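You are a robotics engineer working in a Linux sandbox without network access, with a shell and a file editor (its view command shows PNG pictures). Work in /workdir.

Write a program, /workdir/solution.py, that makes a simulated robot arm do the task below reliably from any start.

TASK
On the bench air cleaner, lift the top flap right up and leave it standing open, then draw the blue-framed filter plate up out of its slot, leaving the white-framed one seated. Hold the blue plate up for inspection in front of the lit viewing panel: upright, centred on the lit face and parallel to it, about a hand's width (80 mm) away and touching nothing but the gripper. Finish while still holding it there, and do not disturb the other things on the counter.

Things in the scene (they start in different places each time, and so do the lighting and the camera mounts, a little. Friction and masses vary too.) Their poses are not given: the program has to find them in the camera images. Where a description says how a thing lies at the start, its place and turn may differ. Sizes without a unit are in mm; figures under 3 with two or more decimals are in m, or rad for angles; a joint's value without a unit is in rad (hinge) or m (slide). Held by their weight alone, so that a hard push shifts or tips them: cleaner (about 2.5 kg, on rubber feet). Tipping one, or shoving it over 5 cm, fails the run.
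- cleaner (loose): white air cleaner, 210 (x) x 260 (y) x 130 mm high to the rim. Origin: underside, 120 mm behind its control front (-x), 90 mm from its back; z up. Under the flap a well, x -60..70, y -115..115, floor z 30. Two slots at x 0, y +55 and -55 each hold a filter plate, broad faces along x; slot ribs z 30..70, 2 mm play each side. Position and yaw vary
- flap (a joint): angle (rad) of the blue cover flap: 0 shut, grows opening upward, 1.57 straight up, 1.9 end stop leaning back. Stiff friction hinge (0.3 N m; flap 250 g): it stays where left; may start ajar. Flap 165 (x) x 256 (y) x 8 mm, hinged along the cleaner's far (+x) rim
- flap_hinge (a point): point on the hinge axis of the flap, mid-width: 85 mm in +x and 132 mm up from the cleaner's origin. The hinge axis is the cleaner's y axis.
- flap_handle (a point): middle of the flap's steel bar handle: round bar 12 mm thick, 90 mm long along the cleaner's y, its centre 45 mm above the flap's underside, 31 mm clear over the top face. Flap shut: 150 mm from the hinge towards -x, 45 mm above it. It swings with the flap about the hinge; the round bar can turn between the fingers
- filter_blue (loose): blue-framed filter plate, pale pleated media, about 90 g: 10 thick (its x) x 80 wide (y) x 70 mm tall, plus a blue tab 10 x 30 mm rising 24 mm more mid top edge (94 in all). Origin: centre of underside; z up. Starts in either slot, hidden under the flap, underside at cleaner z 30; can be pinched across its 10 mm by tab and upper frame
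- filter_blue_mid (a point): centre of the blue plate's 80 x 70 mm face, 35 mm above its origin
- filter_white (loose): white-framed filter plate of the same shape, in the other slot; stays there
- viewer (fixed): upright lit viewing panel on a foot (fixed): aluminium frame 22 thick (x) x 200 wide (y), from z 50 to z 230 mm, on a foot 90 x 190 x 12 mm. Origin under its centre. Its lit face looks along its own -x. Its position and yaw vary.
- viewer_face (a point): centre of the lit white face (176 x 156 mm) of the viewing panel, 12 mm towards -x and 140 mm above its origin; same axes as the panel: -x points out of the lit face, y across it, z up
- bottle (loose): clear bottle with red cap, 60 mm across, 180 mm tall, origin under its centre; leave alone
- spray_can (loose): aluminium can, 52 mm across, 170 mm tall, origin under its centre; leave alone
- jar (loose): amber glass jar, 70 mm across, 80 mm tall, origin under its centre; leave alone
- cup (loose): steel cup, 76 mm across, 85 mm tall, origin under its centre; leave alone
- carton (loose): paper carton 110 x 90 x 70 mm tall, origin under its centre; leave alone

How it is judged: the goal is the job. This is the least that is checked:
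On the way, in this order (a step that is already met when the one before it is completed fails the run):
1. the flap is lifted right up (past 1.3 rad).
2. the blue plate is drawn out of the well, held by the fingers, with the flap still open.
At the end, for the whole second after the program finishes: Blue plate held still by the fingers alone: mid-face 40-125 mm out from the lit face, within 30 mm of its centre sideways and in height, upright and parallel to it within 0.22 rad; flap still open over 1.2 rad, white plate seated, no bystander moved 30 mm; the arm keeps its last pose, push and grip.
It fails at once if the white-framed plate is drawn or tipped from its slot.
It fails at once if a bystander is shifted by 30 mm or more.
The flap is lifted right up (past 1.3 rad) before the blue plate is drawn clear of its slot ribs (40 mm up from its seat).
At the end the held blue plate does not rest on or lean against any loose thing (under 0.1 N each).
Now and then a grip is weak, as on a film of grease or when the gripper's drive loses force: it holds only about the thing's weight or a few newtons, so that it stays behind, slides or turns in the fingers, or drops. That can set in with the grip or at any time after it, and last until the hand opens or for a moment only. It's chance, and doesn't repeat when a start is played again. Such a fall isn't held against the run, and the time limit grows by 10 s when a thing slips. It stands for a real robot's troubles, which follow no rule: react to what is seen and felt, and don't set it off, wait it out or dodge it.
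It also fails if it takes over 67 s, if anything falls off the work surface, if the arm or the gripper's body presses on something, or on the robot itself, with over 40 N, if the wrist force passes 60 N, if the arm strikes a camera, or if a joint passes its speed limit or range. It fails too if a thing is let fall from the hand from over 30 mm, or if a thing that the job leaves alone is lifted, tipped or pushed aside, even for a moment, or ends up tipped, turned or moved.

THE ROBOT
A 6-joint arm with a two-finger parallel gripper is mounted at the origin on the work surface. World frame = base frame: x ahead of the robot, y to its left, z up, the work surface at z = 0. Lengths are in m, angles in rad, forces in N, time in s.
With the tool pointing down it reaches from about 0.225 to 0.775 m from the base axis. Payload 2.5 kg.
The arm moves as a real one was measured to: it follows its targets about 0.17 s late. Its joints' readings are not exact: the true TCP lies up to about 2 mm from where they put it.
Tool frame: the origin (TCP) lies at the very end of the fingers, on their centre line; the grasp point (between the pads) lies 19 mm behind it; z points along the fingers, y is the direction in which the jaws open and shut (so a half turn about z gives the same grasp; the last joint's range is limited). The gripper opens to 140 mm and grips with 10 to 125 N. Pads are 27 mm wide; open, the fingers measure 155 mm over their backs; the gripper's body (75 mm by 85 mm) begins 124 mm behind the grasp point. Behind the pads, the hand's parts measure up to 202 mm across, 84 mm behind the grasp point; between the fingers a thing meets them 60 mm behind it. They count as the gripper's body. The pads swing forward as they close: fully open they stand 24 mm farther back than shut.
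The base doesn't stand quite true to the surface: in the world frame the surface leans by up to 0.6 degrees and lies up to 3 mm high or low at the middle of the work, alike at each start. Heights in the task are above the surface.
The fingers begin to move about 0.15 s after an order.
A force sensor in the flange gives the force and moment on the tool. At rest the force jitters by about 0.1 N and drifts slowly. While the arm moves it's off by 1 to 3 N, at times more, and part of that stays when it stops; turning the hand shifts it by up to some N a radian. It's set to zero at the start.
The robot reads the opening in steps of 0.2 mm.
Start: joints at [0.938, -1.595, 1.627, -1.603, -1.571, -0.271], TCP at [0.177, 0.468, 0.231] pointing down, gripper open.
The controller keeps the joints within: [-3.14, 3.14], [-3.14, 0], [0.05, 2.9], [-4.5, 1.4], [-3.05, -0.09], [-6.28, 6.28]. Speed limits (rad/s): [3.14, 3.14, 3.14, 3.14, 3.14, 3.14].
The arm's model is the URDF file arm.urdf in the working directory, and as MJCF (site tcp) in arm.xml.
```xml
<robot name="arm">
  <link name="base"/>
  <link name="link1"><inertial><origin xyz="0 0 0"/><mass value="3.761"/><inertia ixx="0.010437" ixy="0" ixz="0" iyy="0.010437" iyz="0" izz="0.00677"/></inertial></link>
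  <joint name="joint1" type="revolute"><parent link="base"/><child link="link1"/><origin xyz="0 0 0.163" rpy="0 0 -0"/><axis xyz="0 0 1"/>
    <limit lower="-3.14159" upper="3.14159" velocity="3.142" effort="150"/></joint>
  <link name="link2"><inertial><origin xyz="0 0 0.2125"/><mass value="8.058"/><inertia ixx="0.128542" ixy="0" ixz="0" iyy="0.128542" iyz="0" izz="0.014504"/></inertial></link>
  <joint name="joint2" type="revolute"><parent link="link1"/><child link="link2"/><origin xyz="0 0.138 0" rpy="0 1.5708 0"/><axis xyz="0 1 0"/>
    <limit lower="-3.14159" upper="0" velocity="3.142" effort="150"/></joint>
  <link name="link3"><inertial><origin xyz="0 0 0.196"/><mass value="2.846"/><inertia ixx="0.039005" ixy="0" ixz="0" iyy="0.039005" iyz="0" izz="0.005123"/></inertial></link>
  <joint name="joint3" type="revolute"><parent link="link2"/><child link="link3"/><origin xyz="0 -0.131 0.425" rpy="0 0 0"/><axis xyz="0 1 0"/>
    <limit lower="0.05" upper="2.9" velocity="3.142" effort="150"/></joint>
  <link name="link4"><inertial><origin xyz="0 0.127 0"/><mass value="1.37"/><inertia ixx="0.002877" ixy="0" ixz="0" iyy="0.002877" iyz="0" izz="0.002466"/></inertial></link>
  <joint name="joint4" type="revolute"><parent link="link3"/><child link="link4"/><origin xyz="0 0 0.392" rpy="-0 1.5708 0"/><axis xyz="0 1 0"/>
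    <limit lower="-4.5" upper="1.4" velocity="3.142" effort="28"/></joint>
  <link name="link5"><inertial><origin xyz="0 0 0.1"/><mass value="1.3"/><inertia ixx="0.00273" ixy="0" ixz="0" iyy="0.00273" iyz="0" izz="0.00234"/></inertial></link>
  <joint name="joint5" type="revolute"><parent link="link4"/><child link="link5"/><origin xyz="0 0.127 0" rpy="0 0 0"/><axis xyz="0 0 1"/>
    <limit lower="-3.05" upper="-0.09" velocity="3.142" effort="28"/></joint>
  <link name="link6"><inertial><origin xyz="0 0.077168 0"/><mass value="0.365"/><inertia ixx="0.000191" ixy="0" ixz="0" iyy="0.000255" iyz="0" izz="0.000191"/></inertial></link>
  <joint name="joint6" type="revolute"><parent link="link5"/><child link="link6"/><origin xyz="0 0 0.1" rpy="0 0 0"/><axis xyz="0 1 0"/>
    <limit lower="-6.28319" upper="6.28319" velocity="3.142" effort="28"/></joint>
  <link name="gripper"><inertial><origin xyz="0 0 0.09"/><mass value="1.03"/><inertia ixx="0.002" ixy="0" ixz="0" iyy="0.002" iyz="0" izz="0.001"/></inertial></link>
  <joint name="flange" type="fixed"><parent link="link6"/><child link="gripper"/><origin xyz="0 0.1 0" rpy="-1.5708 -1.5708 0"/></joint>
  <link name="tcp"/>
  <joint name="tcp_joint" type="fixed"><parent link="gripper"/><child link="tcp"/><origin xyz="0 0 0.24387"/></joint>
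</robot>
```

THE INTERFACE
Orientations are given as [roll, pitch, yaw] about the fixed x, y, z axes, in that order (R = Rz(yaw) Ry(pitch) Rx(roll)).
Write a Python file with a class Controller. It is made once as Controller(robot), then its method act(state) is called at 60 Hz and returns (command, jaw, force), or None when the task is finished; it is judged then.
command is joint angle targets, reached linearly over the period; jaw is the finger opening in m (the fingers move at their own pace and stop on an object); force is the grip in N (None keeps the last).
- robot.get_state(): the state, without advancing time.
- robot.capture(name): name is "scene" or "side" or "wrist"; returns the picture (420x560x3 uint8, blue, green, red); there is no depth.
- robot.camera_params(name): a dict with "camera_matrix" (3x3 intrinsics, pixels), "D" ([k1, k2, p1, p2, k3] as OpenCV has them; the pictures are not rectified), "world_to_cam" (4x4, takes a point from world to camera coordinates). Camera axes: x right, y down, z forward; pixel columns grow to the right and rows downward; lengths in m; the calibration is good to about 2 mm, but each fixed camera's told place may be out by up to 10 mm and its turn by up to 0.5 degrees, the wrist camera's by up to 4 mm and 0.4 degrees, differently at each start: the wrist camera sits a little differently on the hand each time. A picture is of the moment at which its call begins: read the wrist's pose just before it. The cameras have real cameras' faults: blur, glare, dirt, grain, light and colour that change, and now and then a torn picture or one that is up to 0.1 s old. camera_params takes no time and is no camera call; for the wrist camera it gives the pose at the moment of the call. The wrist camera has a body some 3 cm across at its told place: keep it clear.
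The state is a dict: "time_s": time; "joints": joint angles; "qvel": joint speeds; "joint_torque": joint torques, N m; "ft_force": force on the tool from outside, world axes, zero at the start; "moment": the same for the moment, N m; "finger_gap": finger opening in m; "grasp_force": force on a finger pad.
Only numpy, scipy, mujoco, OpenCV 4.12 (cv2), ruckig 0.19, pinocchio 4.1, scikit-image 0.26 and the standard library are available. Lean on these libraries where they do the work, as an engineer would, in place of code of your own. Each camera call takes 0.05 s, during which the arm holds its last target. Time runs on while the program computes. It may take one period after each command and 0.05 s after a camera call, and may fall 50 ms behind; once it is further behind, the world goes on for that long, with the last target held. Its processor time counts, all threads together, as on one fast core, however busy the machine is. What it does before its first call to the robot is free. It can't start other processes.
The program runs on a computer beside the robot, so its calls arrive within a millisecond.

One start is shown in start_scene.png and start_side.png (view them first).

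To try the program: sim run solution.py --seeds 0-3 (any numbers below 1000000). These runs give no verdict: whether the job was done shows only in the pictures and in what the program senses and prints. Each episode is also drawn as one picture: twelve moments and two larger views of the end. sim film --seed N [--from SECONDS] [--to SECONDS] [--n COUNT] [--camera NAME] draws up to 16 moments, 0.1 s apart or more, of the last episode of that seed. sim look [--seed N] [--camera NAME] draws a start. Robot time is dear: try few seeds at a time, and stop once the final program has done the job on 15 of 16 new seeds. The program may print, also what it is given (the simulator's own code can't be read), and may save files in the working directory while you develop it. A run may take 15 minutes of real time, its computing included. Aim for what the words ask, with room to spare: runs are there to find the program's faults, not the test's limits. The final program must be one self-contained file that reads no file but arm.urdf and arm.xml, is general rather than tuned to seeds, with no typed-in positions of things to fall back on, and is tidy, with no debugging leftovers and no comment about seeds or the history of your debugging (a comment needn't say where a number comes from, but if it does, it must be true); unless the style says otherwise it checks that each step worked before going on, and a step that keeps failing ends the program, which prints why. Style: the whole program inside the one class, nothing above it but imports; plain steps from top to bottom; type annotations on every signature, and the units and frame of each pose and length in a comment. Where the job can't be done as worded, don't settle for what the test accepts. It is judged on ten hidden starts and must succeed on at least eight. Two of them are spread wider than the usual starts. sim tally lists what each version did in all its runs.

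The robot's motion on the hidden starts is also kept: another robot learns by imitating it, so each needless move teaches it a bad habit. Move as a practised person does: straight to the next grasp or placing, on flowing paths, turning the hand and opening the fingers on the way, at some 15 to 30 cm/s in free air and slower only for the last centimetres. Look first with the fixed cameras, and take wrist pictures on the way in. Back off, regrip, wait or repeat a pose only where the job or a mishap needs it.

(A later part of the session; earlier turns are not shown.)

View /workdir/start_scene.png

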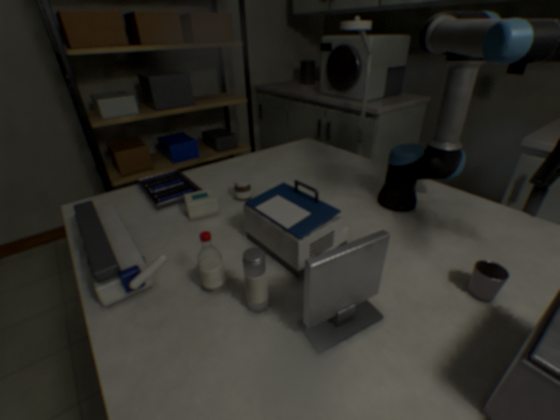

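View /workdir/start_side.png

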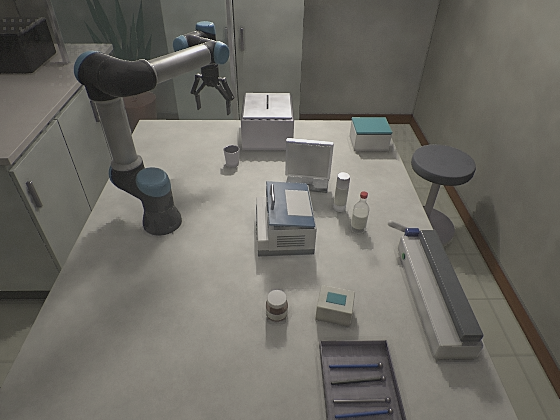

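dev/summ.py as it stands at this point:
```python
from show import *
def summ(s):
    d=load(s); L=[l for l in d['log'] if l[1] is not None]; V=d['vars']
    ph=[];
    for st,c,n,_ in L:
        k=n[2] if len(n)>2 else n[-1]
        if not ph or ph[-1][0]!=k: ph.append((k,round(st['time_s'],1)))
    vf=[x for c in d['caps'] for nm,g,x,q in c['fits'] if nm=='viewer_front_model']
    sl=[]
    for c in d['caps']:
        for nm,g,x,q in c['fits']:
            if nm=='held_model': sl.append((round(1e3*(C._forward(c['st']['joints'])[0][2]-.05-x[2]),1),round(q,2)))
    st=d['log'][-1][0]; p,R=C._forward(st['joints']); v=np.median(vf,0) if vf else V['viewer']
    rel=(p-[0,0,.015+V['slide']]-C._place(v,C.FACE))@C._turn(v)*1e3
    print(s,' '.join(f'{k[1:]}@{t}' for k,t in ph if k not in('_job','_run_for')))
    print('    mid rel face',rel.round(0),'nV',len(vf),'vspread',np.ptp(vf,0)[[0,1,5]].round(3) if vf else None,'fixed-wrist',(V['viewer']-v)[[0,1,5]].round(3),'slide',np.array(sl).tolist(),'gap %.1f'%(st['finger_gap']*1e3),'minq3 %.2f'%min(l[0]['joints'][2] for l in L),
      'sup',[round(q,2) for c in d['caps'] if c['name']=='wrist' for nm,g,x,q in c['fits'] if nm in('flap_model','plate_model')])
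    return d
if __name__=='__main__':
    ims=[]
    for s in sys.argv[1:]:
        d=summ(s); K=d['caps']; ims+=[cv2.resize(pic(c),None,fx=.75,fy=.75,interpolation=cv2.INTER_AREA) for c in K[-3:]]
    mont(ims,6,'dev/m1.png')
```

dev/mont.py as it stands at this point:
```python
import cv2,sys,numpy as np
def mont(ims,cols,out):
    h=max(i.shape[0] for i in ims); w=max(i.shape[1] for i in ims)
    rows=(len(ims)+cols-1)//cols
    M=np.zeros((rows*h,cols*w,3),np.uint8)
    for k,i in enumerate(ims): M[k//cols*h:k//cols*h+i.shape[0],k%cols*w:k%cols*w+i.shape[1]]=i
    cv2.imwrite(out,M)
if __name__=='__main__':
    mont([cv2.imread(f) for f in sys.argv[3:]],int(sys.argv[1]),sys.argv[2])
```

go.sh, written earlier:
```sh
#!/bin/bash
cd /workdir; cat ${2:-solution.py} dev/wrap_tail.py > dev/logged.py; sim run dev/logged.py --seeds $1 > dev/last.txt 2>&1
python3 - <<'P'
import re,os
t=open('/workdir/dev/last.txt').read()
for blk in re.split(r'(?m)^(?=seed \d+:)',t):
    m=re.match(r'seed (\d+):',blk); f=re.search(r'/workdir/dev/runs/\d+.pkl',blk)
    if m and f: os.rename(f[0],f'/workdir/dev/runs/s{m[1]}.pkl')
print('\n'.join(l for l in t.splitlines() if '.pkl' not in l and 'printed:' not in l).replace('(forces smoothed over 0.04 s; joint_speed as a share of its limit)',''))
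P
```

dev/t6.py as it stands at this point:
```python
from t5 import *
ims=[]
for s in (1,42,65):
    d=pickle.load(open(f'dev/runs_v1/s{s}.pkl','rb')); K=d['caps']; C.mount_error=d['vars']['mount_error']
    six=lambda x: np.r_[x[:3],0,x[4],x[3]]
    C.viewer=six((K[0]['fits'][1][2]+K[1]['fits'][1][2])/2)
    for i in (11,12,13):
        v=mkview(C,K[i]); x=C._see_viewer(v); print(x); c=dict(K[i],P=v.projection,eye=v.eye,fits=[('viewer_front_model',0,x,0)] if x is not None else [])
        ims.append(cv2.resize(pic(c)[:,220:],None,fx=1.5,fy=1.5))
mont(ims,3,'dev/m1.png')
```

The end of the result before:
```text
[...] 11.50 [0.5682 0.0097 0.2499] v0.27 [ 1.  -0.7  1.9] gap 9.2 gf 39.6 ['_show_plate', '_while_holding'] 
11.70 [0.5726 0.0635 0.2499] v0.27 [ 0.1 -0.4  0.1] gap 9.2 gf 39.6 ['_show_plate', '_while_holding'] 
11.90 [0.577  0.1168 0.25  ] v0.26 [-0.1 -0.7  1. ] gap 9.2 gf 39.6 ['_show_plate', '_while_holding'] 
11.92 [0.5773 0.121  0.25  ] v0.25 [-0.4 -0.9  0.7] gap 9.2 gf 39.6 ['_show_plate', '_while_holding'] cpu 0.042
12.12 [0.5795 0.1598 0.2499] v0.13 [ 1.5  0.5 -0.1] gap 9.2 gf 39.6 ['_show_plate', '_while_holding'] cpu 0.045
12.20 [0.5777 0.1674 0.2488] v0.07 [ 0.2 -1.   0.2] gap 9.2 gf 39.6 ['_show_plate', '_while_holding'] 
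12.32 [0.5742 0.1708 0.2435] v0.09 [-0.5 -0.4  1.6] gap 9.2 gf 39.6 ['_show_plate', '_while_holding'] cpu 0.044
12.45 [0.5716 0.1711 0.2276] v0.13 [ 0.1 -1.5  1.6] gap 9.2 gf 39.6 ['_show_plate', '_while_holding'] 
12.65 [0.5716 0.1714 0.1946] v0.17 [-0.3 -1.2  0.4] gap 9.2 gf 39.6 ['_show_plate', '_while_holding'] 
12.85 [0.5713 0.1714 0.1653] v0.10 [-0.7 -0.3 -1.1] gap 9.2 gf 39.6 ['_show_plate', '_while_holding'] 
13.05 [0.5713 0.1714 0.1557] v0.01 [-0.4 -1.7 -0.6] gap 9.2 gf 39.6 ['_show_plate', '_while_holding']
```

```bash
cd /workdir; cat > dev/inj3.py <<'E'

_Clean=Controller
class Controller(_Clean):
    def _check_hold(s):
        s._t=getattr(s,'_t',s.state['time_s'])
        return (yield from super()._check_hold())
    def act(s,st):
        c=super().act(st); t=st['time_s']-getattr(s,'_t',1e9)
        if c is not None and .25<t<.5 and c[1]==0: c=(c[0],.0105,c[2])
        return c
E
cat solution.py dev/inj3.py > dev/i3.py; dev/go.sh 109 dev/i3.py; python3 dev/summ.py 109; sim film --seed 109 --from 12 --to 19 --n 12 --camera wrist
```

```text
seed 109: ran (16.52 s, 0.23 s of it while the program computed)
  peaks : {'wrist_N': 11.75, 'joint_speed': 0.38}
    Stopped: the blue plate is not standing in a slot or on the counter below the hand
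seed 109 drawn, picture: /workdir/pics/film_53_109.png
1 run
109 reach_handle@0.6 close@4.4 while_holding@4.6 cross_to_well@6.7 reach_plate@7.4 close@9.4 while_holding@9.7 reach_plate@13.8
    mid rel face [-80.   0.  12.] nV 3 vspread [0.001 0.001 0.025] fixed-wrist [0. 0. 0.] slide [] gap 34.0 minq3 0.73 sup [0.76, 0.75, 0.5, 0.47, 0.49, 0.51]
picture: /workdir/pics/part_0_109.png
```

View /workdir/pics/part_0_109.png

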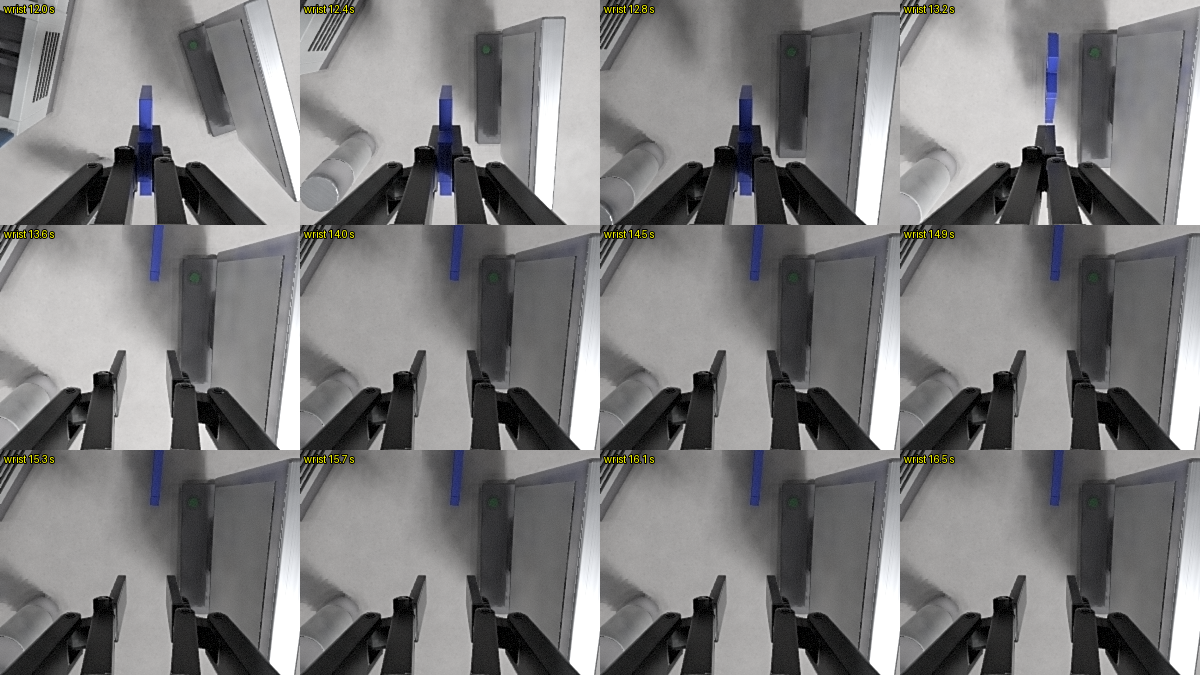

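```bash
cd /workdir; md5sum solution.py; sim run solution.py --seeds 300-307 | sed 's/(forces smoothed.*limit)//' | tee dev/final.txt; python3 - <<'E'
import re,sys,cv2; sys.path.insert(0,'dev')
from mont import mont
F=re.findall(r'/workdir/pics/\S+png',open('dev/final.txt').read())
mont([cv2.resize(cv2.imread(f)[675:],None,fx=.9,fy=.9,interpolation=cv2.INTER_AREA) for f in F],2,'dev/m1.png')
E
```

View /workdir/dev/m1.png

```text
787734b154f2926d85b4001a41e64c9a  solution.py
seed 300: ran (15.12 s, 0.55 s of it while the program computed)
  peaks : {'wrist_N': 13.08, 'joint_speed': 0.3}
seed 301: ran (15.56 s, 0.53 s of it while the program computed)
  peaks : {'wrist_N': 14.93, 'joint_speed': 0.32}
seed 302: ran (17.42 s, 0.47 s of it while the program computed)
  peaks : {'wrist_N': 14.41, 'joint_speed': 0.33}
seed 303: ran (14.33 s, 0.52 s of it while the program computed)
  peaks : {'wrist_N': 13.09, 'joint_speed': 0.41}
seed 304: ran (14.47 s, 0.43 s of it while the program computed)
  peaks : {'wrist_N': 12.46, 'joint_speed': 0.31}
seed 305: ran (14.68 s, 0.45 s of it while the program computed)
  peaks : {'wrist_N': 13.1, 'joint_speed': 0.27}
seed 306: ran (15.6 s, 0.55 s of it while the program computed)
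  peaks : {'wrist_N': 13.99, 'joint_speed': 0.35}
seed 307: ran (14.93 s, 0.47 s of it while the program computed)
  peaks : {'wrist_N': 13.05, 'joint_speed': 0.34}
seed 300 drawn, picture: /workdir/pics/film_61_300.png
seed 301 drawn, picture: /workdir/pics/film_61_301.png
seed 302 drawn, picture: /workdir/pics/film_61_302.png
seed 303 drawn, picture: /workdir/pics/film_61_303.png
seed 304 drawn, picture: /workdir/pics/film_61_304.png
seed 305 drawn, picture: /workdir/pics/film_61_305.png
seed 306 drawn, picture: /workdir/pics/film_61_306.png
seed 307 drawn, picture: /workdir/pics/film_61_307.png
8 run
```

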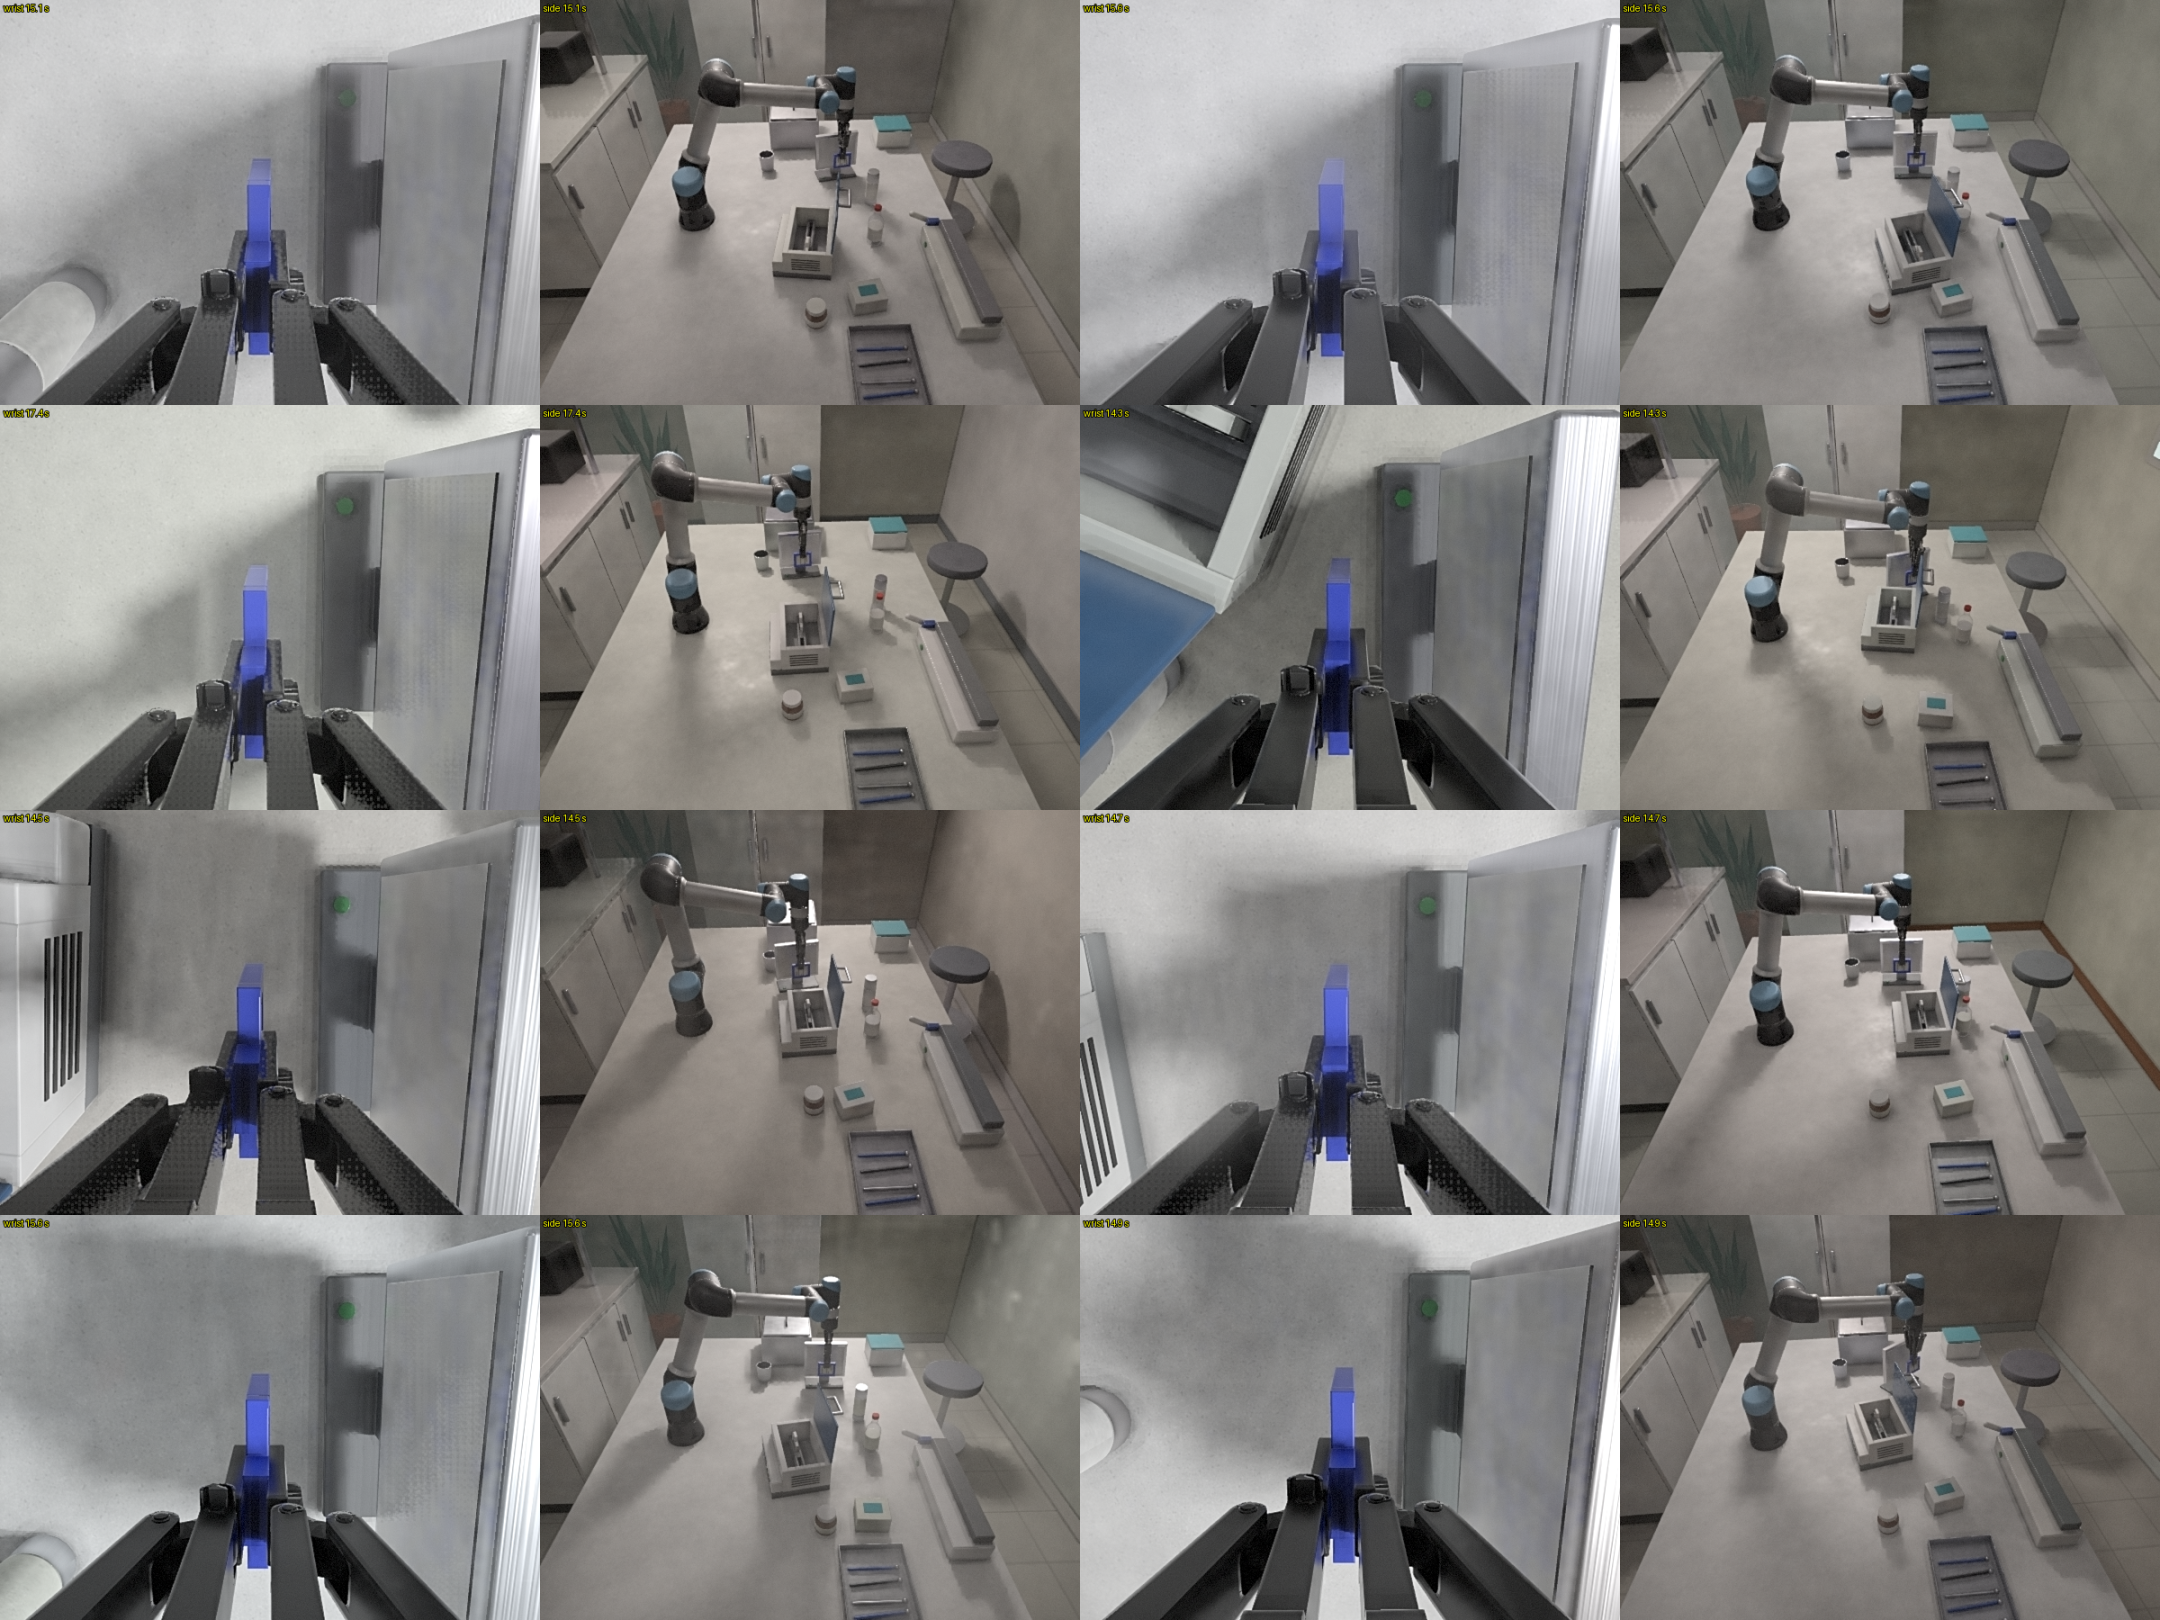

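```bash
cd /workdir; sim film --seed 302 --from 4.5 --to 14.5 --n 16 --camera wrist; python3 - <<'E'
import ast
t=ast.parse(open('solution.py').read()); print({type(n).__name__ for n in t.body})
print([f.name for f in ast.walk(t) if isinstance(f,ast.FunctionDef) and (f.returns is None or any(a.annotation is None and a.arg!='self' for a in f.args.args))], any(isinstance(n,ast.Lambda) for n in ast.walk(t)))
E
grep -n -i -E "seed|debug|print\(|open\(" solution.py; sim tally solution.py
```

View /workdir/pics/part_0_302.png

```text
picture: /workdir/pics/part_1_302.png
{'Import', 'ImportFrom', 'ClassDef'}
[] False
117:            print(f"Stopped: {reason}")
versions 1-1: 24 runs
version 2, dev/survey.py: 3 runs, on seeds 0-2; peak wrist force 2 N, highest fall 0 mm, largest shift of a thing to be left alone 0 mm
version 3, dev/logged.py: 1 runs, on seeds 1; peak wrist force 21 N, highest fall 0 mm, largest shift of a thing to be left alone 0 mm
version 4, dev/logged.py: 4 runs, on seeds 0,42,63,65; peak wrist force 60 N, highest fall 0 mm, largest shift of a thing to be left alone 0 mm
version 5, dev/logged.py: 2 runs, on seeds 0,63; peak wrist force 13 N, highest fall 0 mm, largest shift of a thing to be left alone 0 mm
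version 6, dev/logged.py: 6 runs, on seeds 100-105; peak wrist force 15 N, highest fall 14 mm, largest shift of a thing to be left alone 0 mm
version 7, dev/logged.py: 1 runs, on seeds 106; peak wrist force 19 N, highest fall 0 mm, largest shift of a thing to be left alone 0 mm
version 8, dev/logged.py: 1 runs, on seeds 65; peak wrist force 12 N, highest fall 0 mm, largest shift of a thing to be left alone 0 mm
version 9, dev/logged.py: 1 runs, on seeds 107; peak wrist force 18 N, highest fall 0 mm, largest shift of a thing to be left alone 0 mm
version 10, dev/logged.py: 1 runs, on seeds 108; peak wrist force 17 N, highest fall 0 mm, largest shift of a thing to be left alone 0 mm
version 11, dev/logged.py: 8 runs, on seeds 200-207; peak wrist force 17 N, highest fall 0 mm, largest shift of a thing to be left alone 0 mm
version 12, dev/logged.py: 1 runs, on seeds 109; peak wrist force 12 N, highest fall 101 mm, largest shift of a thing to be left alone 0 mm
version 13, solution.py as it stands: 8 runs, on seeds 300-307; peak wrist force 15 N, highest fall 0 mm, largest shift of a thing to be left alone 0 mm
```

```text
The path /workdir/pics/part_0_302.png does not exist. Please provide a valid path.
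```

View /workdir/pics/part_1_302.png

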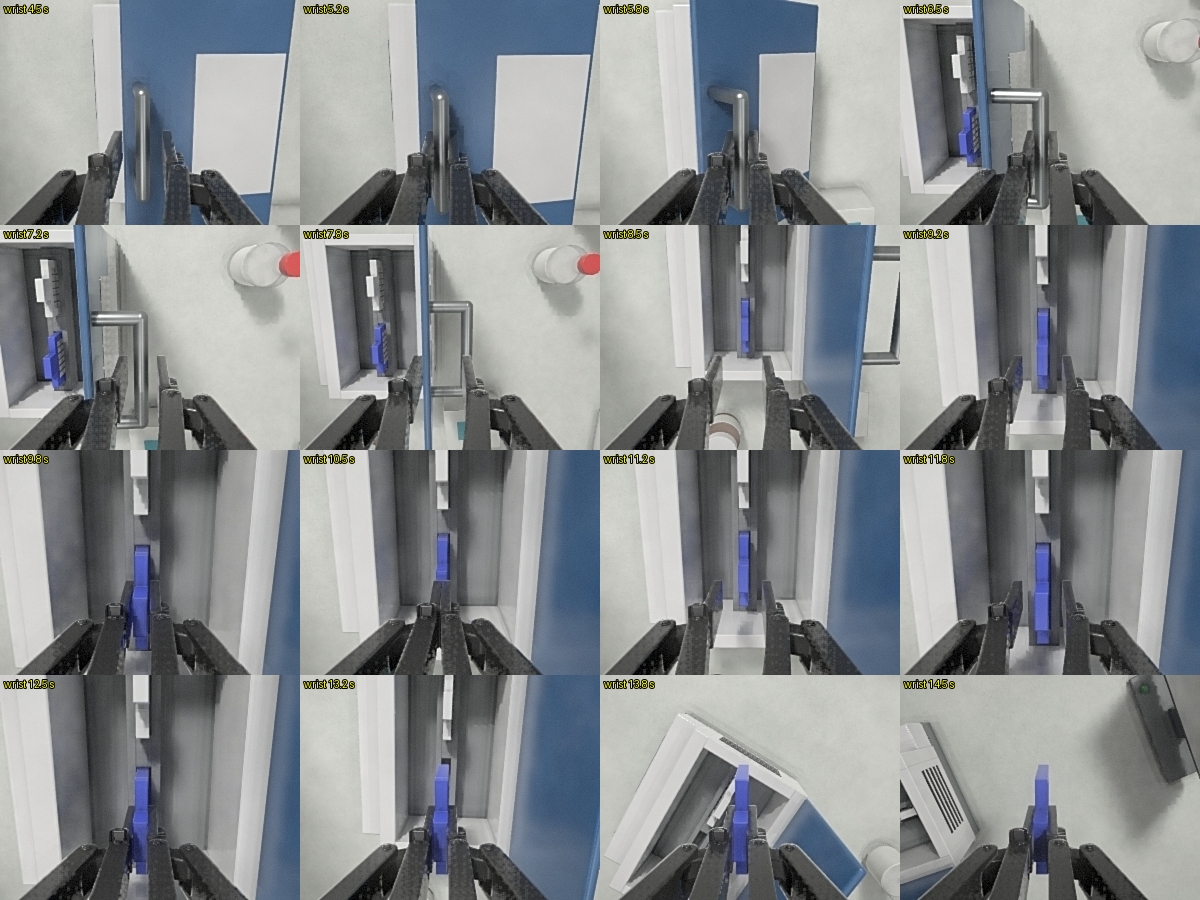

